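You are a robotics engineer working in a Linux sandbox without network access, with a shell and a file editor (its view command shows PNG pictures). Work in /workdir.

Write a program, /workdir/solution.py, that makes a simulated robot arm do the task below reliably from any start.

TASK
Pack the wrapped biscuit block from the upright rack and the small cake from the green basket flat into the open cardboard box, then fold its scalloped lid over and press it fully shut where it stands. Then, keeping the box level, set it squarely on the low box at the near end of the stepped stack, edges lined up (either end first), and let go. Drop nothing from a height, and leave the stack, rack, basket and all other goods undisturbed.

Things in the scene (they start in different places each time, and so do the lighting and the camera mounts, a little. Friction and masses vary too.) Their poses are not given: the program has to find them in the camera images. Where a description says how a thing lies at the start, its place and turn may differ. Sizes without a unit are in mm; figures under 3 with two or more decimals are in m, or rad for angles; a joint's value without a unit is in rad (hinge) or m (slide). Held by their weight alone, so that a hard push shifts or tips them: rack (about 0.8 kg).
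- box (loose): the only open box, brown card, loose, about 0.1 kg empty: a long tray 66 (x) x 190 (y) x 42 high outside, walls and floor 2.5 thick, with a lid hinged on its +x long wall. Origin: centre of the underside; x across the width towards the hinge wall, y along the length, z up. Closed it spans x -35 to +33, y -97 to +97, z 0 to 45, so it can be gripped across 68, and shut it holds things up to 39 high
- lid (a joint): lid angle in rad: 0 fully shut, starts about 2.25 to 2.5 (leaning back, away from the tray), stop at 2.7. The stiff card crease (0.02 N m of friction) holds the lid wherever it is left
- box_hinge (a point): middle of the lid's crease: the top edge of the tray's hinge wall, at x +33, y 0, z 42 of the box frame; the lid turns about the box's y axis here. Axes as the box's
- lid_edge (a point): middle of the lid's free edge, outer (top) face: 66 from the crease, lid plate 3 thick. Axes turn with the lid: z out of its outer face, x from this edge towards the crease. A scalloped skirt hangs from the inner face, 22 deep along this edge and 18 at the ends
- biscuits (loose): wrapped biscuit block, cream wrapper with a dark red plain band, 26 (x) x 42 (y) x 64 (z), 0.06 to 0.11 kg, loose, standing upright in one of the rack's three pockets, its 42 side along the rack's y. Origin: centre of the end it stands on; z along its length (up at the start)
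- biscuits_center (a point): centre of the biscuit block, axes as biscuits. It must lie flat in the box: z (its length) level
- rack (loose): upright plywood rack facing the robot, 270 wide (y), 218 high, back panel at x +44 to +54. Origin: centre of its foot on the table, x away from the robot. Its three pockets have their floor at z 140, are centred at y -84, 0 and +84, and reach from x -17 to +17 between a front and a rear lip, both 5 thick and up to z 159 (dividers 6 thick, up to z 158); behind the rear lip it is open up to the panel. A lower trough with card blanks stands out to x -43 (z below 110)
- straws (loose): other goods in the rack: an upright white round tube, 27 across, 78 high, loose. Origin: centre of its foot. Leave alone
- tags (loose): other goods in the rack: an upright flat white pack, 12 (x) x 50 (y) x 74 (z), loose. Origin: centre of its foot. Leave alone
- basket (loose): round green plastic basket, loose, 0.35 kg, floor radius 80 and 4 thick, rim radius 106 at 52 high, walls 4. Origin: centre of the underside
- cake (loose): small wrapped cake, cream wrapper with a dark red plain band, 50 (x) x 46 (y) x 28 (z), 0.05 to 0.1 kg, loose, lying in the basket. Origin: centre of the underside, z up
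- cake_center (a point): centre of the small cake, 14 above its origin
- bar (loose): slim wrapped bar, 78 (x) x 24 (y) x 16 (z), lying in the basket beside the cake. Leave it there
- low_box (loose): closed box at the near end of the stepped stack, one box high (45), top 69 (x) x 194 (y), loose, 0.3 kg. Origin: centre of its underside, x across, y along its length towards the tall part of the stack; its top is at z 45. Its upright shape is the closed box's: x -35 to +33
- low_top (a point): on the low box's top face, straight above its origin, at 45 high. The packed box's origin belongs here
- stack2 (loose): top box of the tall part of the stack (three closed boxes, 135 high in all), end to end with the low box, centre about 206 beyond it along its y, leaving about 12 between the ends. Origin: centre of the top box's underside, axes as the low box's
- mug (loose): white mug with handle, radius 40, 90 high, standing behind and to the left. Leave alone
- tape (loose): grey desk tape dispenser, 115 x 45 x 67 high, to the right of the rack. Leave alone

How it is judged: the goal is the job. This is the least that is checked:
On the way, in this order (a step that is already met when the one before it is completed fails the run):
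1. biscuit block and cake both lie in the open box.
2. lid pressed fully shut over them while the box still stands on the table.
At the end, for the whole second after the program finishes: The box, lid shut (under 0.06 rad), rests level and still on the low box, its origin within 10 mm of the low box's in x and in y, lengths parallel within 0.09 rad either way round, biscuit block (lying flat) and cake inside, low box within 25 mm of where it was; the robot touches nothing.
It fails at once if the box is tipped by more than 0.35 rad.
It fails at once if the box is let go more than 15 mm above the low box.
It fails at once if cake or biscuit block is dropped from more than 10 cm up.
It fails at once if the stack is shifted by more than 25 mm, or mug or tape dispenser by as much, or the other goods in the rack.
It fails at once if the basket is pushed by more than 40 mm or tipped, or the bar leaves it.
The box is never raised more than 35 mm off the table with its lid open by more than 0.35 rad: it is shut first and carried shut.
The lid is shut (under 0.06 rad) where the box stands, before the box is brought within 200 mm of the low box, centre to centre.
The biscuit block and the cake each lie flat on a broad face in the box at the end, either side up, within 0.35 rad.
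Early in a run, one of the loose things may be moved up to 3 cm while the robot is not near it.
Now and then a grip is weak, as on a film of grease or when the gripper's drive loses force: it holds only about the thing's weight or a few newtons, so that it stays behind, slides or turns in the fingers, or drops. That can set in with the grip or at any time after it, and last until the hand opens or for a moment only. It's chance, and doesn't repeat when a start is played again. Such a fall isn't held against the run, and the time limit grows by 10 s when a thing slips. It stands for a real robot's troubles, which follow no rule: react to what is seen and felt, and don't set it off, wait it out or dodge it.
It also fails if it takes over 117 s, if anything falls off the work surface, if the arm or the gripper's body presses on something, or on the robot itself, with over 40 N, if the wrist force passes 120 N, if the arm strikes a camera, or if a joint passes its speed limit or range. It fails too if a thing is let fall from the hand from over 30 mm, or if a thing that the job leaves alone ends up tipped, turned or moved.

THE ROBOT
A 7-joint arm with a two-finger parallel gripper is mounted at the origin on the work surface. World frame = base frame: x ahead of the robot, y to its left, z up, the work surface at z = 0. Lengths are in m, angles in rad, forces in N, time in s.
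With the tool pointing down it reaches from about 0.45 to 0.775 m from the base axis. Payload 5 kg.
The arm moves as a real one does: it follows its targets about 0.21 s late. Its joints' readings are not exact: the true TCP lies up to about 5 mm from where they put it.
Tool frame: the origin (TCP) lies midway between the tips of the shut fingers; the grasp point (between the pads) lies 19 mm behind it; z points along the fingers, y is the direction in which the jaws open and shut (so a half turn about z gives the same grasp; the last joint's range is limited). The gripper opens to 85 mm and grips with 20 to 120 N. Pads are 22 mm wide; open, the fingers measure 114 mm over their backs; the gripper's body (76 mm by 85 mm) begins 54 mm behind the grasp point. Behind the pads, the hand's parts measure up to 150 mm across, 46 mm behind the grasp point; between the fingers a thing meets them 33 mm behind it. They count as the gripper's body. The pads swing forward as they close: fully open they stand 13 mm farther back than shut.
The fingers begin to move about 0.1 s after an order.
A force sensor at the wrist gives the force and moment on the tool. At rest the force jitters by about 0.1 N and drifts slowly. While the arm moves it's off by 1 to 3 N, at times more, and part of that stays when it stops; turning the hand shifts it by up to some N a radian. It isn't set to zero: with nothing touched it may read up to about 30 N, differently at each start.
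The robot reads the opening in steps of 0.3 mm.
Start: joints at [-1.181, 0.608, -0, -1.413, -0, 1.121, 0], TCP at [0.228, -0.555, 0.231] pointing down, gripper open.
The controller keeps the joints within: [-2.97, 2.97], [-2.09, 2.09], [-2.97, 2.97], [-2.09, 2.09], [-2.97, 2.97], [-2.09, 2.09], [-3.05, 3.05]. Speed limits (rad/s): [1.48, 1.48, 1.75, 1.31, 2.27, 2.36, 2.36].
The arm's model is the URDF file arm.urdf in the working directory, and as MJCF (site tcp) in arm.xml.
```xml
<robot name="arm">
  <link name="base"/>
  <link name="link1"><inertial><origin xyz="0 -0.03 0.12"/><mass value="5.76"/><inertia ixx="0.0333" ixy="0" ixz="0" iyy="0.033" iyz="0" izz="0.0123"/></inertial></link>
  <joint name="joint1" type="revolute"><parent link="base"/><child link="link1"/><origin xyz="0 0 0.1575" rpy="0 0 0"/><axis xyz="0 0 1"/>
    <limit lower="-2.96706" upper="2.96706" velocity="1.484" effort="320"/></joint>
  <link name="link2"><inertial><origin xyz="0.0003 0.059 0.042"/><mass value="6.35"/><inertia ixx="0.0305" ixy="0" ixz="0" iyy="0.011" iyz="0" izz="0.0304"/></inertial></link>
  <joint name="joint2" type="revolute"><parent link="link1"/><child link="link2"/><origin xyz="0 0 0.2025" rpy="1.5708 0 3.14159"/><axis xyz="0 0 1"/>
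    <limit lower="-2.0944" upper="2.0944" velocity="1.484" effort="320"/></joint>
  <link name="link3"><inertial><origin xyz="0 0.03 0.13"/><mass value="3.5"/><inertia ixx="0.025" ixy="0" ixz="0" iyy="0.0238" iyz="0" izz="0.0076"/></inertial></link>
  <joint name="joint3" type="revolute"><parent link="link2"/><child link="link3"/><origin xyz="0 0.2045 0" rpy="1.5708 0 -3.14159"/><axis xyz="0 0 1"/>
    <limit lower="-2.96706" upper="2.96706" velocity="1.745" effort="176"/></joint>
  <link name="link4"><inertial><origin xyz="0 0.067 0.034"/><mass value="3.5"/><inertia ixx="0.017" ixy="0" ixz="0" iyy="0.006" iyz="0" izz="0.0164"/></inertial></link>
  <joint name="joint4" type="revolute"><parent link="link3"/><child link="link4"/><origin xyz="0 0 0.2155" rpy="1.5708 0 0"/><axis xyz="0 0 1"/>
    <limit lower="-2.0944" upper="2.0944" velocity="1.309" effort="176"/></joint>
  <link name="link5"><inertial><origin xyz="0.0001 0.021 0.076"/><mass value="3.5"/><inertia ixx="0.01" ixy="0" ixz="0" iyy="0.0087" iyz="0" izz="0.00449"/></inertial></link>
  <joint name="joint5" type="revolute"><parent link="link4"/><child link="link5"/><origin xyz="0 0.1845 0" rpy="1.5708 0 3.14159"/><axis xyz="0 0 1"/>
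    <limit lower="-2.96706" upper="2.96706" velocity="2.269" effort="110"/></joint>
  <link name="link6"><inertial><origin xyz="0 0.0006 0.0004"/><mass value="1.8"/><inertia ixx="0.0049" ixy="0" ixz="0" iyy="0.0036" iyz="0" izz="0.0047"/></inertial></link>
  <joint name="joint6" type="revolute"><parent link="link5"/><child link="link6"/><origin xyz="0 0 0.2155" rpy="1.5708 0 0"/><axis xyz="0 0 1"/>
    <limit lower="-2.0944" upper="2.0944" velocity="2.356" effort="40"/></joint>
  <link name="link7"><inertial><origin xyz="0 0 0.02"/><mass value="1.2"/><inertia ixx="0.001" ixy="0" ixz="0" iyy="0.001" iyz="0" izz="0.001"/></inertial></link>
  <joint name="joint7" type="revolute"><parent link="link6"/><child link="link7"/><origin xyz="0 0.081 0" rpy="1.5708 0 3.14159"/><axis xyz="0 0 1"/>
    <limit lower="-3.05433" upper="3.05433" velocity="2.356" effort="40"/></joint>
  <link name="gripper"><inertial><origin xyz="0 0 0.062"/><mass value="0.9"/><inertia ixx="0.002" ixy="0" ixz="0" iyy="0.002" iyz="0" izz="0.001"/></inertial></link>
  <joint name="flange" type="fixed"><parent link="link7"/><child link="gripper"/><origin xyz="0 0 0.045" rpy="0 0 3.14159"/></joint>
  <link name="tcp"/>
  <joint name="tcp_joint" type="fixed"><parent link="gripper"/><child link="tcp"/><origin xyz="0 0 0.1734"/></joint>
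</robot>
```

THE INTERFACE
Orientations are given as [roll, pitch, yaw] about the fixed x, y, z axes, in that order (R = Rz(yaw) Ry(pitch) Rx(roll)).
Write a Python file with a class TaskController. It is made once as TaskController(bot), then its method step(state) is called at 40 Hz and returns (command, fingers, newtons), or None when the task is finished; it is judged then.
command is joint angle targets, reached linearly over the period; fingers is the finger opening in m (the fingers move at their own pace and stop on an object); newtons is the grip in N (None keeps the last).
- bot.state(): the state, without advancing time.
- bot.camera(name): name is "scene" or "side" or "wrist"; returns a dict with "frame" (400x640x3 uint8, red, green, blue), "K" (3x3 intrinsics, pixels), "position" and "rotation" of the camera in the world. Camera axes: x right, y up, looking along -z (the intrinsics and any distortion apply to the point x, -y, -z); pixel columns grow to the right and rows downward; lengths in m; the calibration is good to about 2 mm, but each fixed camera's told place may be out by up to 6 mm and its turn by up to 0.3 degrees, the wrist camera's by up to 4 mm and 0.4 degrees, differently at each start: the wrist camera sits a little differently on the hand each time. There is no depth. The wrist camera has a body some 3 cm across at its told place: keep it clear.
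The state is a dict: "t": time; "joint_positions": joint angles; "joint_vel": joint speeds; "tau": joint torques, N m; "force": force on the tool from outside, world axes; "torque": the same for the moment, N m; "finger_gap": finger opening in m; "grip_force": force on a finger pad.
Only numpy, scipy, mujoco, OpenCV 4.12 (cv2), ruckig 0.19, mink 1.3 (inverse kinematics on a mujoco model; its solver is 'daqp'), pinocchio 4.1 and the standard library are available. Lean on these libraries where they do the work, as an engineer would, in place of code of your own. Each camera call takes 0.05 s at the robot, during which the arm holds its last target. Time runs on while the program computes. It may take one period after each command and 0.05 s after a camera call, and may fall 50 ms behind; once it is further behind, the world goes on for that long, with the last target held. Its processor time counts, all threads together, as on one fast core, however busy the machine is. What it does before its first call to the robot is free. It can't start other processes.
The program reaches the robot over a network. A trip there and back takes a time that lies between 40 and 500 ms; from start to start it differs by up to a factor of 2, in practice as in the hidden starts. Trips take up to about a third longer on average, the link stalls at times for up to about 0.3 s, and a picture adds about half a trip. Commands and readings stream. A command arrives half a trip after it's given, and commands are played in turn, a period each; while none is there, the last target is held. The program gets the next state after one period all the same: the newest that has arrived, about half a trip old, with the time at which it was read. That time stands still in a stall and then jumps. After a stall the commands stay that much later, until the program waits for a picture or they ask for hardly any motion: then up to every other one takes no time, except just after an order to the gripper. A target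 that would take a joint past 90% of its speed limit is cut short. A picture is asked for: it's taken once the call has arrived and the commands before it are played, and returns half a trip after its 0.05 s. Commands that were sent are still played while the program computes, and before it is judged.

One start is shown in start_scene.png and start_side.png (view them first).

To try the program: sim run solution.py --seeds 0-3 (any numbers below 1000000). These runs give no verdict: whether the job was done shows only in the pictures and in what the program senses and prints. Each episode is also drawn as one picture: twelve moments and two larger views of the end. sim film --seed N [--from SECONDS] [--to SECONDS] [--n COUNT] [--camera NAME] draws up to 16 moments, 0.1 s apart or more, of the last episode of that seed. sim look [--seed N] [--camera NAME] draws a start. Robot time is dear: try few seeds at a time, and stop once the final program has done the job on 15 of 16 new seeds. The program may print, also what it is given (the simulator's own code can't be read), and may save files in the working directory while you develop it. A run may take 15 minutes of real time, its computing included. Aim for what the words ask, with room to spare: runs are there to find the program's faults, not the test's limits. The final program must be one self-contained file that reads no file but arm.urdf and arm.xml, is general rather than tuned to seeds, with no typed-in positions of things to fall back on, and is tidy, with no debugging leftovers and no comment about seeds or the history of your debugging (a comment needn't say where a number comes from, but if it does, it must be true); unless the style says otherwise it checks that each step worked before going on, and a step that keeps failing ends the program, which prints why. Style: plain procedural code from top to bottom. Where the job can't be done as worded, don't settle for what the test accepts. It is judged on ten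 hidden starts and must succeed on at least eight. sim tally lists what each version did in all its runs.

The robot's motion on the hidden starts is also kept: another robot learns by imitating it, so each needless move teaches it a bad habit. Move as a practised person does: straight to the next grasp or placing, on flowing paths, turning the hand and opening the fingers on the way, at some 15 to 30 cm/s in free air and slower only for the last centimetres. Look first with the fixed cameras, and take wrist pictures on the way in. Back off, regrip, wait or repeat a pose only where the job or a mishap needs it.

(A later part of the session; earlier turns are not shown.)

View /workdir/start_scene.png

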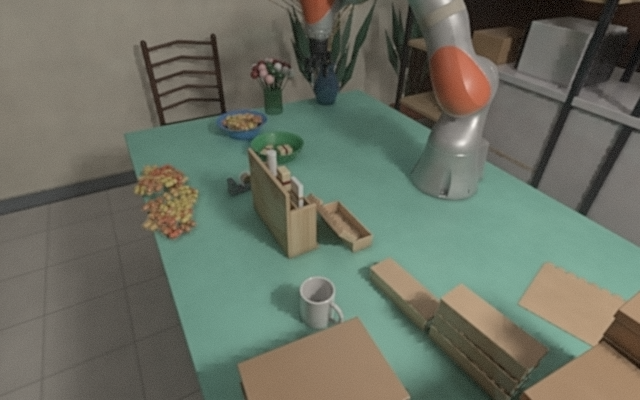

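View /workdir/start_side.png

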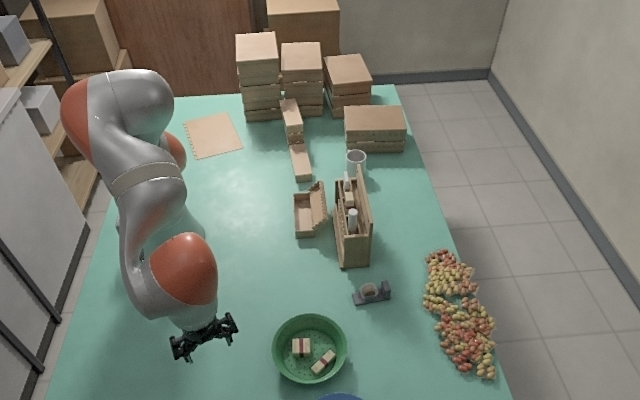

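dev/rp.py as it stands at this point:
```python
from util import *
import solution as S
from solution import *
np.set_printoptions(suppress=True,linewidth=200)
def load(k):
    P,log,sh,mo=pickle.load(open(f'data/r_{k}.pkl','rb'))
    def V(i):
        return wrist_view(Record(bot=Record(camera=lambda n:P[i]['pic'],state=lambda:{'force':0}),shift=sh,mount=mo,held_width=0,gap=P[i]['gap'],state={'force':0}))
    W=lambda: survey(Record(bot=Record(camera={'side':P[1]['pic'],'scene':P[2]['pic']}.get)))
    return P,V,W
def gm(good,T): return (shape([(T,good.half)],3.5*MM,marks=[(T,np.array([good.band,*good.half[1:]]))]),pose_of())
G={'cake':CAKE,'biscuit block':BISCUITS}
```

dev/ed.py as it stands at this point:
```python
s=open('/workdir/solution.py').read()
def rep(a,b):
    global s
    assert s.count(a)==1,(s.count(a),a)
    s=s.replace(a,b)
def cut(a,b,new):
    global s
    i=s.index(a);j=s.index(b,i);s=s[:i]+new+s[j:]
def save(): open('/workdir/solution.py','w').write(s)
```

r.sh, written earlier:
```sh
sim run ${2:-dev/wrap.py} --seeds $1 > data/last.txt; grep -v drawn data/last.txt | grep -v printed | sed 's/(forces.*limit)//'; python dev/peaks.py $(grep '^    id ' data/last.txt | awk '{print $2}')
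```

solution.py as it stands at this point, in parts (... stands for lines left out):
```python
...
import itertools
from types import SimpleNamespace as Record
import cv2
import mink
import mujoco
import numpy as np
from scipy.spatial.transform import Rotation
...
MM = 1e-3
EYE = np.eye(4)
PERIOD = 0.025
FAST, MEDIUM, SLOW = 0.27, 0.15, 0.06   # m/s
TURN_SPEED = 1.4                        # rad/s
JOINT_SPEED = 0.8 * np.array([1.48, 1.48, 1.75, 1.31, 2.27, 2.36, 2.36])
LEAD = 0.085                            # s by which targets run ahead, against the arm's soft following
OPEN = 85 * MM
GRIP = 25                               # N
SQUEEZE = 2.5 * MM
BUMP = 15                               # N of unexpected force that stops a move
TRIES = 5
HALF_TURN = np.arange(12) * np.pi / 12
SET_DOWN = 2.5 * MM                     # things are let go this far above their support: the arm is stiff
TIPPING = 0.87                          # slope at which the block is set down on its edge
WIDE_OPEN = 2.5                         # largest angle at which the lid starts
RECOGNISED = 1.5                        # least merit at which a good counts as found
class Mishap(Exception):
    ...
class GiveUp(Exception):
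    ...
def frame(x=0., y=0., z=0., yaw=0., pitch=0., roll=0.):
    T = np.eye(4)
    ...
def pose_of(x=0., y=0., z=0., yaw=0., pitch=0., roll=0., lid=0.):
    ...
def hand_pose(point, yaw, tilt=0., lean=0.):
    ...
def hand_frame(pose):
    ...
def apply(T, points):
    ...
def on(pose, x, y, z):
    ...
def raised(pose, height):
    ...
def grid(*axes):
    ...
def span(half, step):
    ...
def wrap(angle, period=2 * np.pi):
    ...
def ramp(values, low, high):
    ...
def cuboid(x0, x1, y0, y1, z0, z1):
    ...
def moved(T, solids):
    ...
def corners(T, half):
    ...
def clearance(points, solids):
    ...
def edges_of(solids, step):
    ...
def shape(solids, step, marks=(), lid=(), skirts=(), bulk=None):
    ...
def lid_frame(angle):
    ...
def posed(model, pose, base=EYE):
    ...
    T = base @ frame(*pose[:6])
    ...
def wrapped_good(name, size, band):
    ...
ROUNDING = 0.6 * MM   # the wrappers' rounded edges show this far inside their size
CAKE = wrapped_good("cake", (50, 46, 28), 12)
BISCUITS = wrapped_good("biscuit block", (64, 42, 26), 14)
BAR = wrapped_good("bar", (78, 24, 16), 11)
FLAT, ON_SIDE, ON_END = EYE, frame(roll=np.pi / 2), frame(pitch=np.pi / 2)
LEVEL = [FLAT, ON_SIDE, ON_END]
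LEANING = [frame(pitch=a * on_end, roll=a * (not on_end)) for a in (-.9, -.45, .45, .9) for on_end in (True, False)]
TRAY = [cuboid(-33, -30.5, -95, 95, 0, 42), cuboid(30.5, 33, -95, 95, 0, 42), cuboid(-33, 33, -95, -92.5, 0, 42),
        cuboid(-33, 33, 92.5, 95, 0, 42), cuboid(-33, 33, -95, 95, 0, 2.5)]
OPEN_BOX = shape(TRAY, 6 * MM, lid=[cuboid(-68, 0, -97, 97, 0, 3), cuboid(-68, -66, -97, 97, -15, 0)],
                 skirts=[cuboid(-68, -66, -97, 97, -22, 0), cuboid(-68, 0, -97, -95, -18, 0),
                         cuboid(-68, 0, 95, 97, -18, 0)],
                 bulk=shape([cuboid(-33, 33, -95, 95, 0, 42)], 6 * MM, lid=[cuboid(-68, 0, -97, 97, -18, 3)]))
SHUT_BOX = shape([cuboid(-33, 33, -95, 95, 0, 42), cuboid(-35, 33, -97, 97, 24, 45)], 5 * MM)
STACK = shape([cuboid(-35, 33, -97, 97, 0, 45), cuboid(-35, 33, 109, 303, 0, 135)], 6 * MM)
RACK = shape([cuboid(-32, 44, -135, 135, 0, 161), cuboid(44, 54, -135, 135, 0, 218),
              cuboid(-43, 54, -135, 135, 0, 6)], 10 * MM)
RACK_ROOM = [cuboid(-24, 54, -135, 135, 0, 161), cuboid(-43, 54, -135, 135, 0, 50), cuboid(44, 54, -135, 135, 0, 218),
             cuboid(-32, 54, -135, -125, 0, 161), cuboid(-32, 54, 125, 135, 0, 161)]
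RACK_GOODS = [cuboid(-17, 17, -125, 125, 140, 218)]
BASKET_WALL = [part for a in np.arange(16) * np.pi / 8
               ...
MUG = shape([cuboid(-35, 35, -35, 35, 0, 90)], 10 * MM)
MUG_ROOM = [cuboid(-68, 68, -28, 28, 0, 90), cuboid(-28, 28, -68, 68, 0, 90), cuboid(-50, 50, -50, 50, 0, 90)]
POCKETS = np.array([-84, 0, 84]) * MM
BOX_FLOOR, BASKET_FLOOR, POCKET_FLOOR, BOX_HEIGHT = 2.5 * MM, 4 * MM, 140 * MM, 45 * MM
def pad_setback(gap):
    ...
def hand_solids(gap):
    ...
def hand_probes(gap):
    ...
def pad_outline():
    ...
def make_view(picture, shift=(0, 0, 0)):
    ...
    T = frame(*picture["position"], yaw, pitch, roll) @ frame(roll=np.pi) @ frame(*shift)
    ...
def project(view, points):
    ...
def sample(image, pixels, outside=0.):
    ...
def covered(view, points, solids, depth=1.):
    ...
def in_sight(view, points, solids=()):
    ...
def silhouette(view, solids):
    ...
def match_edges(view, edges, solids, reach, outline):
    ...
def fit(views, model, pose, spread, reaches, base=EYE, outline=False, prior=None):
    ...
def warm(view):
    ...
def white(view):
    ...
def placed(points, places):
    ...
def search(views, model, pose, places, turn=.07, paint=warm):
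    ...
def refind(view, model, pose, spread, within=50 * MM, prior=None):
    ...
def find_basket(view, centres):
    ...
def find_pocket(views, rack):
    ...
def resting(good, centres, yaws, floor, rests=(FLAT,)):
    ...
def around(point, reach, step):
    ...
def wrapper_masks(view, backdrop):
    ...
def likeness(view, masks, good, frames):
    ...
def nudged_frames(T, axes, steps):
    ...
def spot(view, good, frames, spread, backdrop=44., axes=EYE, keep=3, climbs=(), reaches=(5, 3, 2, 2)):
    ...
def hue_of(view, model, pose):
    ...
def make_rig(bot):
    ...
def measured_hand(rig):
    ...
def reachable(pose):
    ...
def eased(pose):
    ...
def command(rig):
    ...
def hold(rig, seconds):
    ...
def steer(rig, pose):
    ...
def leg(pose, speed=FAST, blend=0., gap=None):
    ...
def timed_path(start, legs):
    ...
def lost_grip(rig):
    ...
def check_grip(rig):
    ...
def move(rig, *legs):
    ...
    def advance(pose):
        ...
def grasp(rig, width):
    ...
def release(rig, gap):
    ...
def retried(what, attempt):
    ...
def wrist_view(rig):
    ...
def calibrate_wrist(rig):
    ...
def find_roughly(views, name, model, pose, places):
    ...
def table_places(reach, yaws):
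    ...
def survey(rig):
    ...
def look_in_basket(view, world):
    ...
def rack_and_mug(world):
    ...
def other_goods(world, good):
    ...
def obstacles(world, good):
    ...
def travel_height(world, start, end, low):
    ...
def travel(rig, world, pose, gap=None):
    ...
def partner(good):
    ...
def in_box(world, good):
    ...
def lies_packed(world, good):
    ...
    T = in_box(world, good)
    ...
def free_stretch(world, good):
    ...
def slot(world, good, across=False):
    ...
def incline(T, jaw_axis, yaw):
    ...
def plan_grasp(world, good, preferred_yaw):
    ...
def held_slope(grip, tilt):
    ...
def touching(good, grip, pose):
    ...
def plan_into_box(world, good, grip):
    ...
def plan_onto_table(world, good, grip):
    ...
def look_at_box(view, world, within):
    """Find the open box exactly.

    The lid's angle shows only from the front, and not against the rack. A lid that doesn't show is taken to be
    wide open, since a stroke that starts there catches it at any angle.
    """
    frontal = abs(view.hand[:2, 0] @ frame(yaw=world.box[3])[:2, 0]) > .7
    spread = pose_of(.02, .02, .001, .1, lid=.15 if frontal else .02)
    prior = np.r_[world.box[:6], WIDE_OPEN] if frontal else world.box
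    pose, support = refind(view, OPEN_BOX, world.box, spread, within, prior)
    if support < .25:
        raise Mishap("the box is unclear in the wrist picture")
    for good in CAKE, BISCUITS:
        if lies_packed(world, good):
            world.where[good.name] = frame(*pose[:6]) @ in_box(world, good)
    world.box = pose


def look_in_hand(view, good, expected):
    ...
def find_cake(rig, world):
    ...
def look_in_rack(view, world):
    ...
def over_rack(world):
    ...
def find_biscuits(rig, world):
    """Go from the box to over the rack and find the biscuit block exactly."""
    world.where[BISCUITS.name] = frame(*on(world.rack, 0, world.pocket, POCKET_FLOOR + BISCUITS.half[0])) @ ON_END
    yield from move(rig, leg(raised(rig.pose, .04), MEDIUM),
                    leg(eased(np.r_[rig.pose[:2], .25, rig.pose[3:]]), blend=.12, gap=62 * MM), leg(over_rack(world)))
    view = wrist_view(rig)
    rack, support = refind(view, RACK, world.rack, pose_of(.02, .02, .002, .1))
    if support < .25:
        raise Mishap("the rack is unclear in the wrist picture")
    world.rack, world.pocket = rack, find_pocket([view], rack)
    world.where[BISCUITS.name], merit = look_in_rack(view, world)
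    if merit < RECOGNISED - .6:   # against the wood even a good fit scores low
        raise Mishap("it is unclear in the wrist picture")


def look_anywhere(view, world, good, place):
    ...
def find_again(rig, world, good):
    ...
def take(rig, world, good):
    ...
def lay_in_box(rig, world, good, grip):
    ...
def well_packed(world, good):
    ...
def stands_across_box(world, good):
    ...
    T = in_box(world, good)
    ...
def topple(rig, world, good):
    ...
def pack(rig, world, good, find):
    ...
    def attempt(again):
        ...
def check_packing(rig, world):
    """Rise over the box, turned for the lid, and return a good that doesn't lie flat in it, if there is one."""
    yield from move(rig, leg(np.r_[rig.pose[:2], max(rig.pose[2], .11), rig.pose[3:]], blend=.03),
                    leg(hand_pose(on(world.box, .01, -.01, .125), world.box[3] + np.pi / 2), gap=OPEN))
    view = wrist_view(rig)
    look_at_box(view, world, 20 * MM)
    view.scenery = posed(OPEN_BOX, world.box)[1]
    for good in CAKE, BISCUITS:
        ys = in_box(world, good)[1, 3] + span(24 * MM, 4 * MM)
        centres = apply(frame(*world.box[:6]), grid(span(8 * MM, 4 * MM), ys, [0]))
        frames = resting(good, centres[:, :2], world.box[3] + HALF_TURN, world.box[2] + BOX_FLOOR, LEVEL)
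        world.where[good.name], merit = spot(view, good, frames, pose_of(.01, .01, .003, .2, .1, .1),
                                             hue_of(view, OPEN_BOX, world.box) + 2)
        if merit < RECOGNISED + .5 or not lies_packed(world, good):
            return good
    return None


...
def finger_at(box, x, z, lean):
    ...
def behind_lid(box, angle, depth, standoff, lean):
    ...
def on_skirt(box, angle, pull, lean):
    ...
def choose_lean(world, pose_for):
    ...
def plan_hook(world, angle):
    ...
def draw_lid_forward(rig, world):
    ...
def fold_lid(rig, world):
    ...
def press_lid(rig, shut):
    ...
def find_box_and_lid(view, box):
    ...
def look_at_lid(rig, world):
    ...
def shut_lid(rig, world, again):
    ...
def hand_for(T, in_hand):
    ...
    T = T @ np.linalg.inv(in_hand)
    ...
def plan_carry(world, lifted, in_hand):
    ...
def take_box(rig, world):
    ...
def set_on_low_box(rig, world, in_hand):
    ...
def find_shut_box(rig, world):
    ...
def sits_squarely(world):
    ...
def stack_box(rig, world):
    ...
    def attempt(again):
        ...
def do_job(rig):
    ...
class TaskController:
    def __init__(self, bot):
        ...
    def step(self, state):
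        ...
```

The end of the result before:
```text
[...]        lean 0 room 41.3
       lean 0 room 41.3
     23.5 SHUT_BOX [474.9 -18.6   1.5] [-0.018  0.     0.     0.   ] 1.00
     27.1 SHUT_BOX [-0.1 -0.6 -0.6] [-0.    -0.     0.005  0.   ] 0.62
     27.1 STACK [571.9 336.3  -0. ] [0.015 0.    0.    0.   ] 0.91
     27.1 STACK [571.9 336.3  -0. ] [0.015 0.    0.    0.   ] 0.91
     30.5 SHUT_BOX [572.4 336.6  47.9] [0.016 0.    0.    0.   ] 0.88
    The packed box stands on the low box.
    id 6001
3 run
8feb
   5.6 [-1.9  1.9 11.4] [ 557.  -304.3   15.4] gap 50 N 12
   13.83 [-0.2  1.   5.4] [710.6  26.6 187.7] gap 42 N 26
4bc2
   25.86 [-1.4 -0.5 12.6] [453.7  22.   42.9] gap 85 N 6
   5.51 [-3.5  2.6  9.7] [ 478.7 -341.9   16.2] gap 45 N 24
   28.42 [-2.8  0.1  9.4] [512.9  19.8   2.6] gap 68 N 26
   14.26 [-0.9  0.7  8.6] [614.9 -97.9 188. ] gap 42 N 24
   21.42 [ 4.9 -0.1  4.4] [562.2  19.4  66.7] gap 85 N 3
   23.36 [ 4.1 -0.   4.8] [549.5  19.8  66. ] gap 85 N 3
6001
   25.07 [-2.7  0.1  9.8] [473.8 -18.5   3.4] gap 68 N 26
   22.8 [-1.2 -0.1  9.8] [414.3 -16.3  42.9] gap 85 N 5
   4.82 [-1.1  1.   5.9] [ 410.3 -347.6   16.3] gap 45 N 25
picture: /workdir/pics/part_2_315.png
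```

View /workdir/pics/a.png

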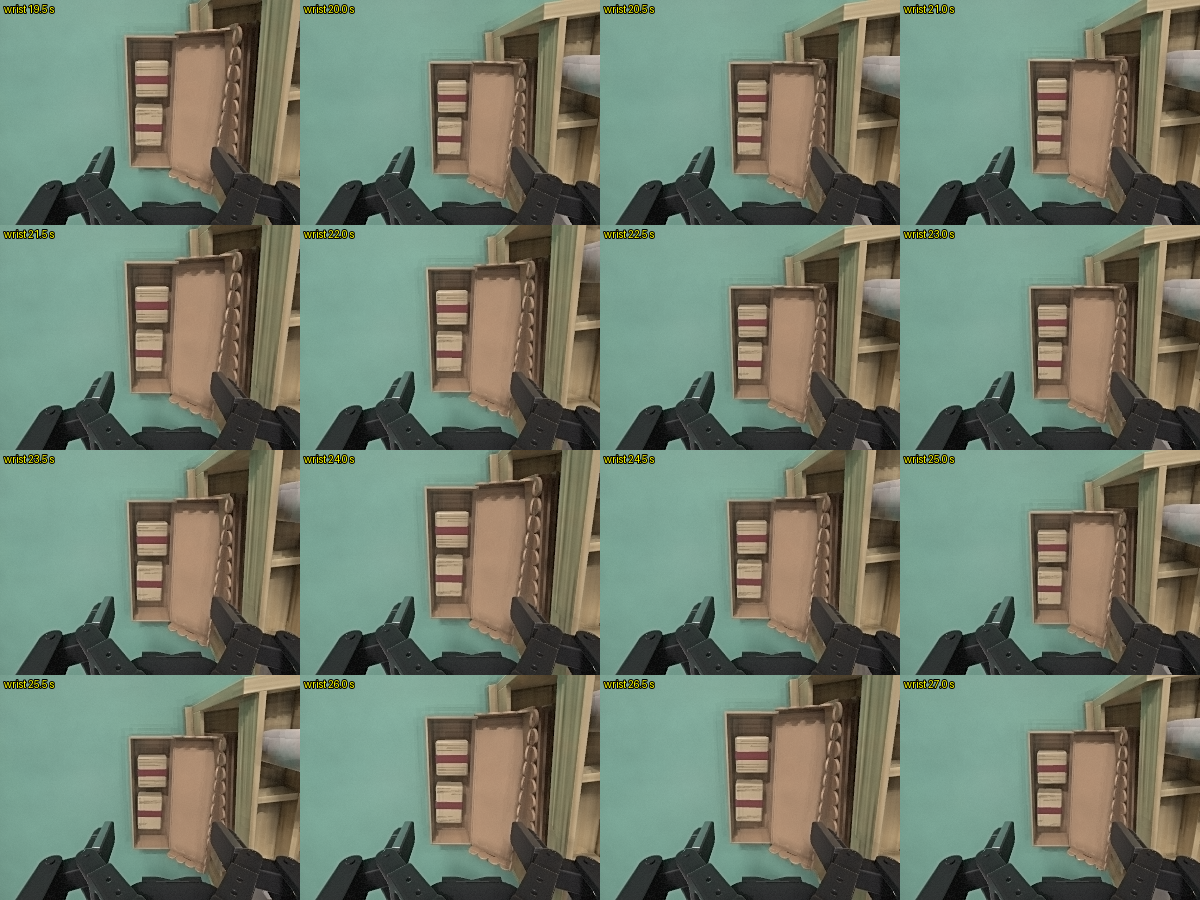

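```bash
cd /workdir; grep -A22 "seed 315" data/last.txt | grep -i "cake"; cat > dev/pk.py <<'EOF'
import sys;sys.path.insert(0,'dev')
from rp import *
ims=[]
for k in '9ce8','10c0','44c2','88ac','9652','d0b9','c525','4bc2','5985','8794','1aeb','d5f5','6001','8feb':
    P,V,W=load(k);w=W();v=V(4);v.blockers.append((v.hand@P[4]['exp'][1],CAKE.half+MM));look_at_box(v,w,.05)
    v=V(7);look_at_box(v,w,.02);v.scenery=posed(OPEN_BOX,w.box)[1];h=hue_of(v,OPEN_BOX,w.box)
    tray=np.median(v.hue[silhouette(v,moved(frame(*w.box[:6]),[cuboid(-30,30,70,92,0,42),cuboid(-30,30,-92,-72,0,42)]))])
    print(k,'hue',round(h,1),round(tray,1),end=' ')
    for g,y in (CAKE,.039),(BISCUITS,-.033):
        c=apply(frame(*w.box[:6]),grid(span(.008,.004),y+span(.024,.004),[0]));fr=resting(g,c[:,:2],w.box[3]+HALF_TURN,w.box[2]+BOX_FLOOR,LEVEL)
        for bd,kw in (h+2,{}),(h-1,{}),(h-1,dict(climbs=(.5,))):
            T,m=spot(v,g,fr,pose_of(.01,.01,.003,.2,.1,.1),bd,**kw);print(f'{m:.2f}/{abs(T[2,2]):.2f}',end=' ')
        print('cream',np.median(sample(v.hue,project(v,apply(T,g.points[~g.on_band&(g.normals@T[2,:3]>.5)]))[None])).round(1),end=' | ')
    print()
    if k in('8feb','8794'):
        ims+=[overlay(S,P[7]['pic'],v,[],k=2,crop=(0,320,200,500)),cv2.resize(cv2.applyColorMap(np.uint8(np.clip((v.hue[0:320,200:500]-20)*4,0,255)),cv2.COLORMAP_JET),None,fx=2,fy=2)]
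tile(ims,4)
EOF
python dev/pk.py
```

View /workdir/pics/z.png

```text
      3.8 cake [ 556.9 -303.9   18.5] up [0. 0. 1.] merit 2.76
     19.1 cake [609.   67.5  25.9] up [-0.03  1.    0.01] merit 2.30
    The cake does not lie flat in the box.
     20.1 cake [601.1  67.2  16.3] up [-0.01 -0.01  1.  ] merit 2.61
     20.1 cake [602.2  68.1  25.3] up [-0.26 -0.12  0.96] merit 2.31
     20.1 cake [600.1  75.   45.8] up [-0.22 -0.1   0.97] merit 2.34
     20.1 cake [689.3  74.6 178.2] up [ 0.75 -0.15  0.65] merit 1.89
     21.4 cake [608.4  66.7  26. ] up [-0.03  1.   -0.  ] merit 2.21
    The cake does not lie flat in the box.
9ce8 hue 42.1 40.7 3.02/1.00 2.93/1.00 3.02/1.00 cream 59.0 | 2.97/1.00 2.90/1.00 2.92/0.99 cream 60.3 | 
10c0 hue 41.9 42.0 2.97/1.00 2.75/1.00 2.75/1.00 cream 56.0 | 2.81/1.00 2.63/1.00 2.65/1.00 cream 55.3 | 
44c2 hue 39.9 38.7 3.18/1.00 3.09/1.00 3.06/1.00 cream 59.1 | 2.93/1.00 2.83/1.00 2.87/1.00 cream 59.1 | 
88ac hue 40.2 39.8 2.93/1.00 2.75/1.00 2.84/1.00 cream 55.1 | 2.87/1.00 2.76/1.00 2.78/1.00 cream 55.9 | 
9652 hue 43.2 41.2 3.01/1.00 2.96/1.00 3.07/1.00 cream 58.8 | 2.90/1.00 2.86/1.00 2.91/1.00 cream 58.9 | 
d0b9 hue 39.2 40.7 3.00/1.00 2.74/1.00 2.79/1.00 cream 54.0 | 2.76/1.00 2.57/1.00 2.57/1.00 cream 56.6 | 
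c525 hue 41.8 40.4 2.98/1.00 2.95/1.00 3.01/1.00 cream 57.2 | 2.93/1.00 2.82/1.00 2.82/1.00 cream 57.6 | 
4bc2 hue 40.4 39.2 2.93/1.00 2.84/1.00 3.08/1.00 cream 56.0 | 2.85/1.00 2.79/1.00 2.91/1.00 cream 55.5 | 
5985 hue 42.9 43.1 2.74/1.00 2.51/1.00 2.73/1.00 cream 57.3 | 2.75/1.00 2.52/1.00 2.65/1.00 cream 57.5 | 
8794 hue 41.5 46.4 2.60/1.00 2.11/0.00 2.52/1.00 cream 56.7 | 2.49/1.00 2.36/1.00 2.38/1.00 cream 56.8 | 
1aeb hue 41.9 39.9 3.07/1.00 2.97/1.00 3.05/1.00 cream 57.4 | 2.86/1.00 2.83/1.00 2.85/0.99 cream 56.8 | 
d5f5 hue 41.4 40.1 2.95/1.00 2.85/1.00 2.96/1.00 cream 55.3 | 2.90/1.00 2.81/1.00 2.81/1.00 cream 55.7 | 
6001 hue 41.0 43.2 2.50/1.00 2.40/1.00 2.48/1.00 cream 54.9 | 2.46/1.00 2.36/1.00 2.41/0.99 cream 55.1 | 
8feb hue 39.8 44.0 2.29/1.00 2.19/1.00 2.16/1.00 cream 53.9 | 2.57/1.00 2.40/1.00 2.45/1.00 cream 54.8 |
```

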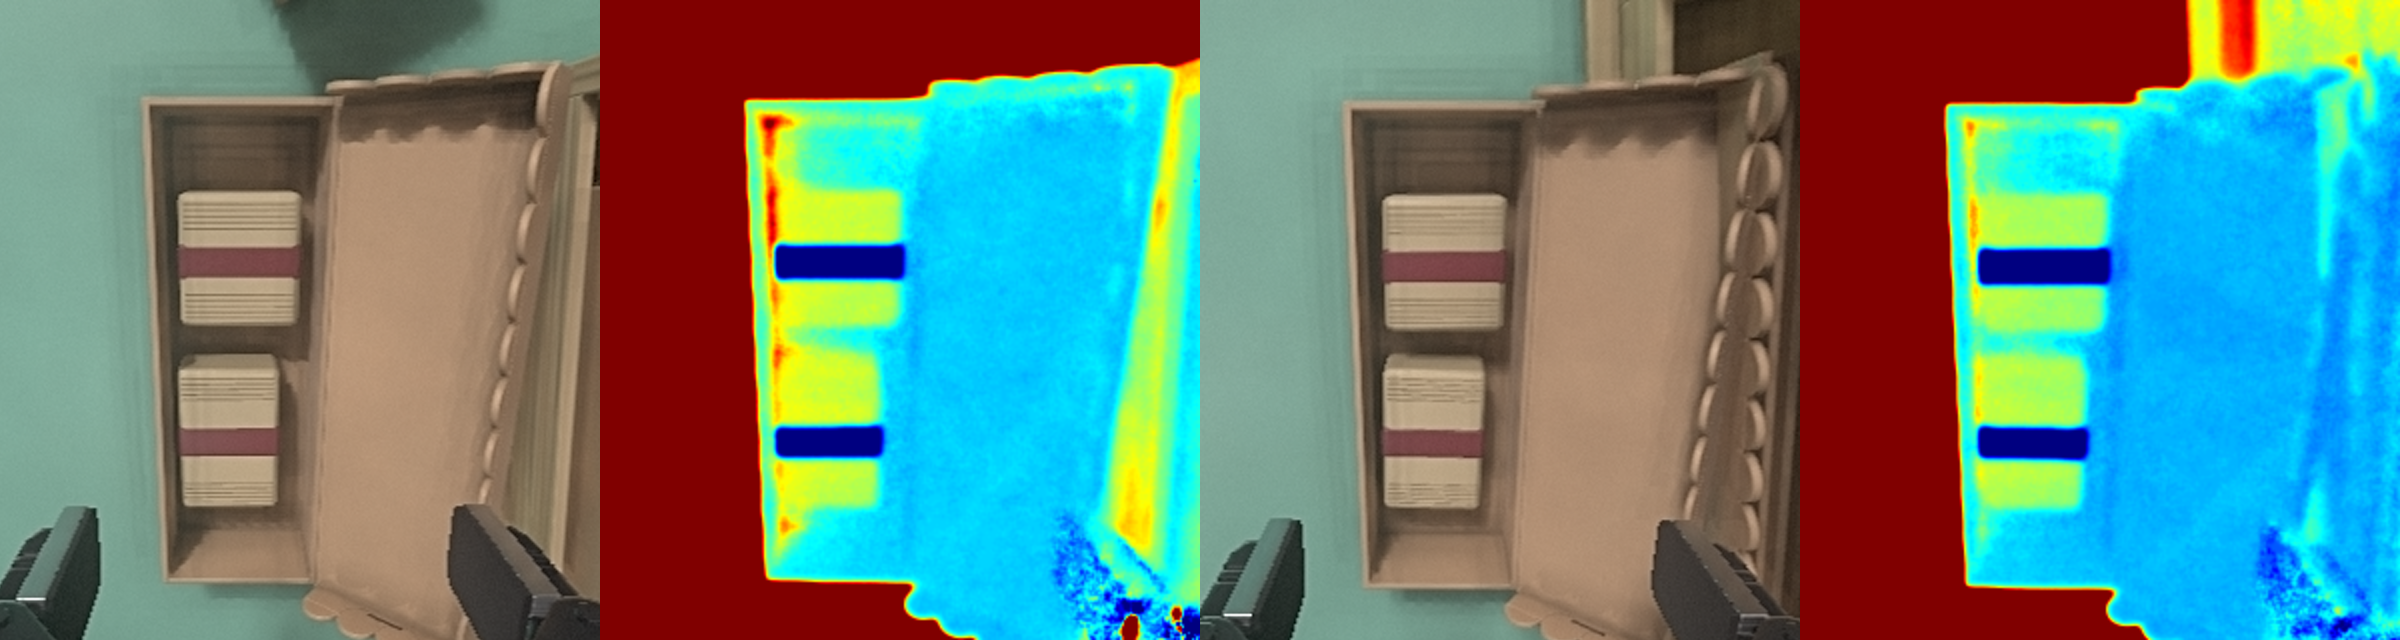

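```bash
cd /workdir; cat > dev/pk.py <<'EOF'
import sys;sys.path.insert(0,'dev')
from rp import *
for k in '9ce8','10c0','44c2','88ac','9652','d0b9','c525','4bc2','5985','8794','1aeb','d5f5','6001','8feb','1a63':
    P,V,W=load(k);w=W();v=V(4)
    if k!='1a63': v.blockers.append((v.hand@P[4]['exp'][1],CAKE.half+MM))
    look_at_box(v,w,.05)
    if k!='1a63': v=V(7);look_at_box(v,w,.02)
    v.scenery=posed(OPEN_BOX,w.box)[1];h=hue_of(v,OPEN_BOX,w.box);print(k,end=' ')
    for g,y in ((CAKE,.039),(BISCUITS,-.033)) if k!='1a63' else ((CAKE,-.015),):
        c=apply(frame(*w.box[:6]),grid(span(.008,.004),y+span(.024,.004),[0]))
        for bd in h+2,h+4,h+6:
            m=[spot(v,g,resting(g,c[:,:2],w.box[3]+HALF_TURN,w.box[2]+BOX_FLOOR,r),pose_of(.01,.01,.003,.2,.1,.1),bd,keep=2,climbs=(.5,))[1] for r in ([FLAT],LEVEL[1:])]
            print(f'{m[0]:.2f}({m[0]-m[1]:+.2f})',end=' ')
        print('|',end=' ')
    print()
EOF
python dev/pk.py
```

```text
9ce8 3.10(+0.67) 3.16(+0.73) 3.12(+0.73) | 3.04(+1.12) 3.04(+1.09) 2.97(+0.97) | 
10c0 3.01(+0.31) 3.11(+0.44) 2.96(+0.45) | 2.81(+0.86) 2.89(+0.96) 2.64(+0.62) | 
44c2 3.16(+0.72) 3.12(+0.61) 2.92(+0.44) | 2.92(+0.85) 2.88(+1.09) 2.60(+0.80) | 
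88ac 2.91(+0.46) 3.03(+0.61) 3.02(+0.65) | 2.86(+0.63) 2.97(+0.83) 2.91(+0.85) | 
9652 3.06(+0.41) 3.15(+0.46) 3.20(+0.61) | 2.93(+0.72) 2.94(+0.93) 2.90(+0.84) | 
d0b9 3.06(+0.40) 3.14(+0.47) 3.00(+0.43) | 2.75(+0.79) 2.86(+0.87) 2.86(+0.89) | 
c525 3.10(+0.55) 3.05(+0.47) 3.04(+0.51) | 2.95(+1.20) 2.99(+0.89) 2.87(+0.80) | 
4bc2 3.13(+0.41) 3.18(+0.50) 3.22(+0.63) | 2.98(+1.16) 2.99(+0.87) 2.72(+0.56) | 
5985 2.96(+0.59) 3.01(+0.42) 2.96(+0.36) | 2.72(+0.82) 2.74(+0.82) 2.60(+0.57) | 
8794 2.66(+0.33) 2.72(+0.33) 2.32(+0.02) | 2.52(+0.63) 2.51(+0.70) 2.47(+0.87) | 
1aeb 3.11(+0.49) 3.12(+0.58) 3.07(+0.55) | 2.84(+0.75) 2.85(+0.81) 2.62(+0.75) | 
d5f5 3.00(+0.57) 3.08(+0.62) 2.86(+0.53) | 2.99(+1.03) 3.00(+1.15) 2.74(+0.96) | 
6001 2.56(+0.30) 2.43(+0.22) 2.46(+0.11) | 2.51(+0.76) 2.52(+0.59) 2.43(+0.58) | 
8feb 2.60(+0.26) 2.46(+0.08) 2.48(+0.42) | 2.58(+0.62) 2.63(+0.83) 2.61(+0.87) | 
1a63 1.80(-1.02) 1.75(-0.75) 1.69(-0.86) |
```

```bash
cd /workdir; python - <<'EOF'
import sys;sys.path.insert(0,'dev');from ed import *
cut("    for good in CAKE, BISCUITS:\n        ys = in_box","        if merit < RECOGNISED + .5 or not lies_packed",'''    card = hue_of(view, OPEN_BOX, world.box) + 2
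    for good in CAKE, BISCUITS:
        ys = in_box(world, good)[1, 3] + span(24 * MM, 4 * MM)
        centres = apply(frame(*world.box[:6]), grid(span(8 * MM, 4 * MM), ys, [0]))[:, :2]
        flat, on_edge = (spot(view, good, resting(good, centres, world.box[3] + HALF_TURN, BOX_FLOOR, rests),
                              pose_of(.01, .01, .003, .2, .1, .1), card, keep=2, climbs=(.5,))
                         for rests in ([FLAT], [ON_SIDE, ON_END]))
        # Shaded card can pass for wrapper, so standing on edge has to fit clearly better to be believed.
        world.where[good.name], merit = on_edge if on_edge[1] > flat[1] + .3 else flat
''')
rep('''    if support < .25:
        raise Mishap("the box is unclear''','''    if support < .18:
        raise Mishap("the box is unclear''')
save()
EOF
bash dev/r.sh 315,3 | grep -v "in hand"; sim film --seed 315 --from 19.5 --to 27 --n 16 --camera wrist; cp $(ls -t pics/part*.png | head -1) pics/a.png
```

View /workdir/pics/a.png

```text
seed 315: ran (68.75 s, 2.52 s of it while the program computed)
  peaks : {'wrist_N': 4.2, 'joint_speed': 0.72}
      3.7 cake [ 556.9 -303.9   18.5] up [0. 0. 1.] merit 2.76
      8.1 OPEN_BOX [596.1  28.1   0.2] [-0.089  0.     0.     2.521] 0.50
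     11.8 RACK [707.8  26.2  -0.6] [0.038 0.    0.    0.   ] 0.57
     11.8 biscuit block [709.8  26.5 171.4] up [-1.  0.  0.] merit 1.25
     15.9 OPEN_BOX [596.9  26.    0.2] [-0.088  0.     0.     2.521] 0.30
     18.9 OPEN_BOX [597.4  27.4   0.4] [-0.091  0.     0.     2.521] 0.44
     18.9 cake [602.   67.7  17.3] up [ 0.01 -0.04  1.  ] merit 2.54
     18.9 cake [609.6  67.4  27.2] up [-0.03  1.    0.06] merit 2.28
     18.9 biscuit block [589.1  -4.1  16.2] up [0.01 0.01 1.  ] merit 2.68
     18.9 biscuit block [598.1   3.5  22.2] up [0.12 0.99 0.07] merit 2.00
       lean 0.4 room -20.8
       lean 0.5 room -2.7
       lean 0.5 room 0.6
       lean 0.5 room 4.1
       lean 0.4 room 0.4
       lean 0.4 room 4.3
    While shutting the lid: the finger found no lid to press.
     28.6 OPEN_BOX [597.3  25.1  -1. ] [-0.092  0.     0.    -0.23 ] 0.46
     28.6 OPEN_BOX [597.3  25.1  -1. ] [-0.092  0.     0.    -0.239] 0.50
     28.6 OPEN_BOX [599.   24.6  -1.2] [-0.092  0.     0.    -0.084] 0.53
     28.6 OPEN_BOX [599.   24.6  -1.2] [-0.092  0.     0.    -0.1  ] 0.47
     28.6 OPEN_BOX [594.1  23.6   0.4] [-0.06   0.     0.     0.602] 0.30
     28.6 OPEN_BOX [597.1  22.5   0.4] [-0.092  0.     0.     0.906] 0.43
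     28.6 OPEN_BOX [597.1  22.5   0.4] [-0.092  0.     0.     0.898] 0.31
     28.6 OPEN_BOX [597.   21.8   0.5] [-0.092  0.     0.     1.211] 0.41
     28.6 OPEN_BOX [597.   21.8   0.5] [-0.092  0.     0.     1.2  ] 0.33
     28.6 OPEN_BOX [597.5  26.6   0.3] [-0.092  0.     0.     1.5  ] 0.61
     28.6 OPEN_BOX [597.5  26.6   0.3] [-0.092  0.     0.     1.491] 0.46
     28.6 OPEN_BOX [597.5  26.5   0.4] [-0.092  0.     0.     1.8  ] 0.62
     28.6 OPEN_BOX [597.5  26.5   0.4] [-0.092  0.     0.     1.811] 0.40
     28.6 OPEN_BOX [597.5  26.5   0.4] [-0.092  0.     0.     2.1  ] 0.70
     28.6 OPEN_BOX [597.5  26.5   0.4] [-0.092  0.     0.     2.102] 0.45
     28.6 OPEN_BOX [597.5  26.5   0.4] [-0.092  0.     0.     2.4  ] 0.54
     28.6 OPEN_BOX [597.5  26.5   0.4] [-0.092  0.     0.     2.412] 0.51
     28.6 OPEN_BOX [597.5  26.5   0.4] [-0.092  0.     0.     2.7  ] 0.98
     28.6 OPEN_BOX [597.5  26.5   0.4] [-0.092  0.     0.     2.701] 0.51
       lean 0.4 room -20.0
       lean 0.5 room -1.8
       lean 0.5 room 1.5
       lean 0.4 room 0.3
       lean 0.4 room 4.3
    While shutting the lid: the finger found no lid to press.
     38.6 OPEN_BOX [597.3  25.   -1. ] [-0.092  0.     0.    -0.23 ] 0.46
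     38.6 OPEN_BOX [597.3  25.   -1. ] [-0.092  0.     0.    -0.239] 0.50
     38.6 OPEN_BOX [599.   24.5  -1.3] [-0.092  0.     0.    -0.092] 0.56
     38.6 OPEN_BOX [599.   24.5  -1.3] [-0.092  0.     0.    -0.101] 0.49
     38.6 OPEN_BOX [594.2  23.4   0.4] [-0.06   0.     0.     0.604] 0.30
     38.6 OPEN_BOX [597.1  22.3   0.4] [-0.092  0.     0.     0.901] 0.43
     38.6 OPEN_BOX [597.1  22.3   0.4] [-0.092  0.     0.     0.897] 0.32
     38.6 OPEN_BOX [597.   21.4   0.4] [-0.092  0.     0.     1.208] 0.41
     38.6 OPEN_BOX [597.   21.4   0.4] [-0.092  0.     0.     1.199] 0.36
     38.6 OPEN_BOX [597.5  26.3   0.5] [-0.092  0.     0.     1.5  ] 0.61
     38.6 OPEN_BOX [597.5  26.3   0.5] [-0.092  0.     0.     1.491] 0.48
     38.6 OPEN_BOX [597.5  26.3   0.4] [-0.092  0.     0.     1.8  ] 0.62
     38.6 OPEN_BOX [597.5  26.3   0.4] [-0.092  0.     0.     1.806] 0.40
     38.6 OPEN_BOX [597.5  26.3   0.4] [-0.092  0.     0.     2.1  ] 0.70
     38.6 OPEN_BOX [597.5  26.3   0.4] [-0.092  0.     0.     2.106] 0.46
     38.6 OPEN_BOX [597.5  26.3   0.4] [-0.092  0.     0.     2.4  ] 0.55
     38.6 OPEN_BOX [597.5  26.3   0.4] [-0.092  0.     0.     2.406] 0.52
     38.6 OPEN_BOX [597.5  26.3   0.4] [-0.092  0.     0.     2.7  ] 0.98
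     38.6 OPEN_BOX [597.5  26.3   0.4] [-0.092  0.     0.     2.699] 0.52
       lean 0.4 room -20.0
       lean 0.5 room -1.8
       lean 0.5 room 1.5
       lean 0.4 room 0.3
       lean 0.4 room 4.3
    While shutting the lid: the finger found no lid to press.
     48.6 OPEN_BOX [597.3  25.4  -0.8] [-0.092  0.     0.    -0.23 ] 0.46
     48.6 OPEN_BOX [597.3  25.4  -0.8] [-0.092  0.     0.    -0.239] 0.50
     48.6 OPEN_BOX [599.4  24.8  -1.1] [-0.092  0.     0.    -0.056] 0.53
     48.6 OPEN_BOX [599.4  24.8  -1.1] [-0.092  0.     0.    -0.06 ] 0.37
     48.6 OPEN_BOX [594.1  23.8   0.4] [-0.056  0.     0.     0.603] 0.31
     48.6 OPEN_BOX [592.9  23.1   0.4] [-0.032  0.     0.     0.87 ] 0.21
     48.6 OPEN_BOX [597.1  21.7   0.5] [-0.092  0.     0.     1.208] 0.39
     48.6 OPEN_BOX [597.1  21.7   0.5] [-0.092  0.     0.     1.2  ] 0.35
     48.6 OPEN_BOX [597.5  26.8   0.7] [-0.092  0.     0.     1.5  ] 0.61
     48.6 OPEN_BOX [597.5  26.8   0.7] [-0.092  0.     0.     1.49 ] 0.48
     48.6 OPEN_BOX [597.6  26.8   0.9] [-0.092  0.     0.     1.8  ] 0.62
     48.6 OPEN_BOX [597.6  26.8   0.9] [-0.092  0.     0.     1.803] 0.40
     48.6 OPEN_BOX [597.5  26.8   0.8] [-0.092  0.     0.     2.1  ] 0.70
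     48.6 OPEN_BOX [597.5  26.8   0.8] [-0.092  0.     0.     2.108] 0.46
     48.6 OPEN_BOX [597.6  26.8   0.9] [-0.092  0.     0.     2.4  ] 0.55
     48.6 OPEN_BOX [597.6  26.8   0.9] [-0.092  0.     0.     2.412] 0.53
     48.6 OPEN_BOX [597.5  26.8   0.8] [-0.092  0.     0.     2.7  ] 0.98
     48.6 OPEN_BOX [597.5  26.8   0.8] [-0.092  0.     0.     2.702] 0.52
       lean 0.4 room -20.1
       lean 0.5 room -1.9
       lean 0.5 room 1.4
       lean 0.4 room 0.2
       lean 0.4 room 4.2
    While shutting the lid: the finger found no lid to press.
     58.5 OPEN_BOX [597.3  25.2  -0.7] [-0.092  0.     0.    -0.23 ] 0.46
     58.5 OPEN_BOX [597.3  25.2  -0.7] [-0.092  0.     0.    -0.238] 0.49
     58.5 OPEN_BOX [599.5  24.6  -0.9] [-0.092  0.     0.    -0.032] 0.53
     58.5 OPEN_BOX [599.5  24.6  -0.9] [-0.092  0.     0.    -0.028] 0.50
     58.5 OPEN_BOX [594.   23.6   0.8] [-0.06   0.     0.     0.602] 0.31
     58.5 OPEN_BOX [597.2  22.4   0.8] [-0.091  0.     0.     0.904] 0.43
     58.5 OPEN_BOX [597.2  22.4   0.8] [-0.091  0.     0.     0.899] 0.32
     58.5 OPEN_BOX [597.1  21.6   0.8] [-0.092  0.     0.     1.216] 0.41
     58.5 OPEN_BOX [597.1  21.6   0.8] [-0.092  0.     0.     1.213] 0.32
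     58.5 OPEN_BOX [597.5  26.6   0.8] [-0.092  0.     0.     1.5  ] 0.61
     58.5 OPEN_BOX [597.5  26.6   0.8] [-0.092  0.     0.     1.489] 0.47
     58.5 OPEN_BOX [597.6  26.6   0.8] [-0.092  0.     0.     1.8  ] 0.62
     58.5 OPEN_BOX [597.6  26.6   0.8] [-0.092  0.     0.     1.807] 0.40
     58.5 OPEN_BOX [597.5  26.6   0.8] [-0.092  0.     0.     2.1  ] 0.70
     58.5 OPEN_BOX [597.5  26.6   0.8] [-0.092  0.     0.     2.105] 0.45
     58.5 OPEN_BOX [597.5  26.6   0.8] [-0.092  0.     0.     2.4  ] 0.55
     58.5 OPEN_BOX [597.5  26.6   0.8] [-0.092  0.     0.     2.393] 0.50
     58.5 OPEN_BOX [597.5  26.6   0.8] [-0.092  0.     0.     2.7  ] 0.98
     58.5 OPEN_BOX [597.5  26.6   0.8] [-0.092  0.     0.     2.698] 0.52
       lean 0.4 room -20.1
       lean 0.5 room -1.9
       lean 0.5 room 1.5
       lean 0.4 room 0.2
       lean 0.4 room 4.2
    While shutting the lid: the finger found no lid to press.
    Stopped: shutting the lid failed 5 times.
    id 8feb
seed 3: ran (32.04 s, 0.77 s of it while the program computed)
  peaks : {'wrist_N': 8.62, 'joint_speed': 0.54}
      2.9 cake [ 479.8 -374.7   18.6] up [0. 0. 1.] merit 2.74
      6.8 OPEN_BOX [ 563.  -141.1   -0.2] [0.191 0.    0.    2.267] 0.95
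     10.9 RACK [699.5  50.7  -0.2] [-0.023  0.     0.     0.   ] 0.90
     10.9 biscuit block [701.3 135.1 171.8] up [-1.  0.  0.] merit 2.33
     15.6 OPEN_BOX [ 564.3 -142.4    0.3] [0.192 0.    0.    2.276] 0.90
     18.4 OPEN_BOX [ 564.1 -141.9    0.3] [0.192 0.    0.    2.278] 0.87
     18.4 cake [ 557.7 -102.3   18. ] up [0.01 0.02 1.  ] merit 3.00
     18.4 cake [ 548.1 -103.5   23.1] up [-0.04  1.   -0.06] merit 2.64
     18.4 biscuit block [ 571.2 -172.8   16.3] up [0.1  0.   0.99] merit 2.88
     18.4 biscuit block [ 570.1 -169.3   22.1] up [-0.07  1.    0.05] merit 1.75
       lean 0 room 15.7
       lean 0 room 15.7
     23.1 SHUT_BOX [ 564.8 -142.3    1.5] [0.191 0.    0.    0.   ] 1.00
     27.2 SHUT_BOX [ 0.1 -0.3 -0.5] [-0.     0.    -0.001  0.   ] 0.65
     27.2 STACK [535.4 371.7   0. ] [0.444 0.    0.    0.   ] 0.91
     27.2 STACK [535.4 371.7   0. ] [0.444 0.    0.    0.   ] 0.91
     30.7 SHUT_BOX [535.5 372.1  47.7] [0.444 0.    0.    0.   ] 0.94
    The packed box stands on the low box.
    id cbb1
2 run
8feb
   5.48 [-1.8  1.7 11.6] [ 557.  -304.3   15.4] gap 50 N 12
cbb1
   4.61 [-2.7  2.4 18. ] [ 480.1 -375.1   15.6] gap 50 N 16
   22.42 [-1.2  0.5  8.8] [ 504.2 -153.5   43.3] gap 85 N 4
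   24.68 [-3.6 -0.3  7.8] [ 563.9 -142.5    3.4] gap 68 N 26
   12.66 [-0.7  0.1  7.8] [702.1 135.1 188.1] gap 42 N 26
picture: /workdir/pics/part_3_315.png
```

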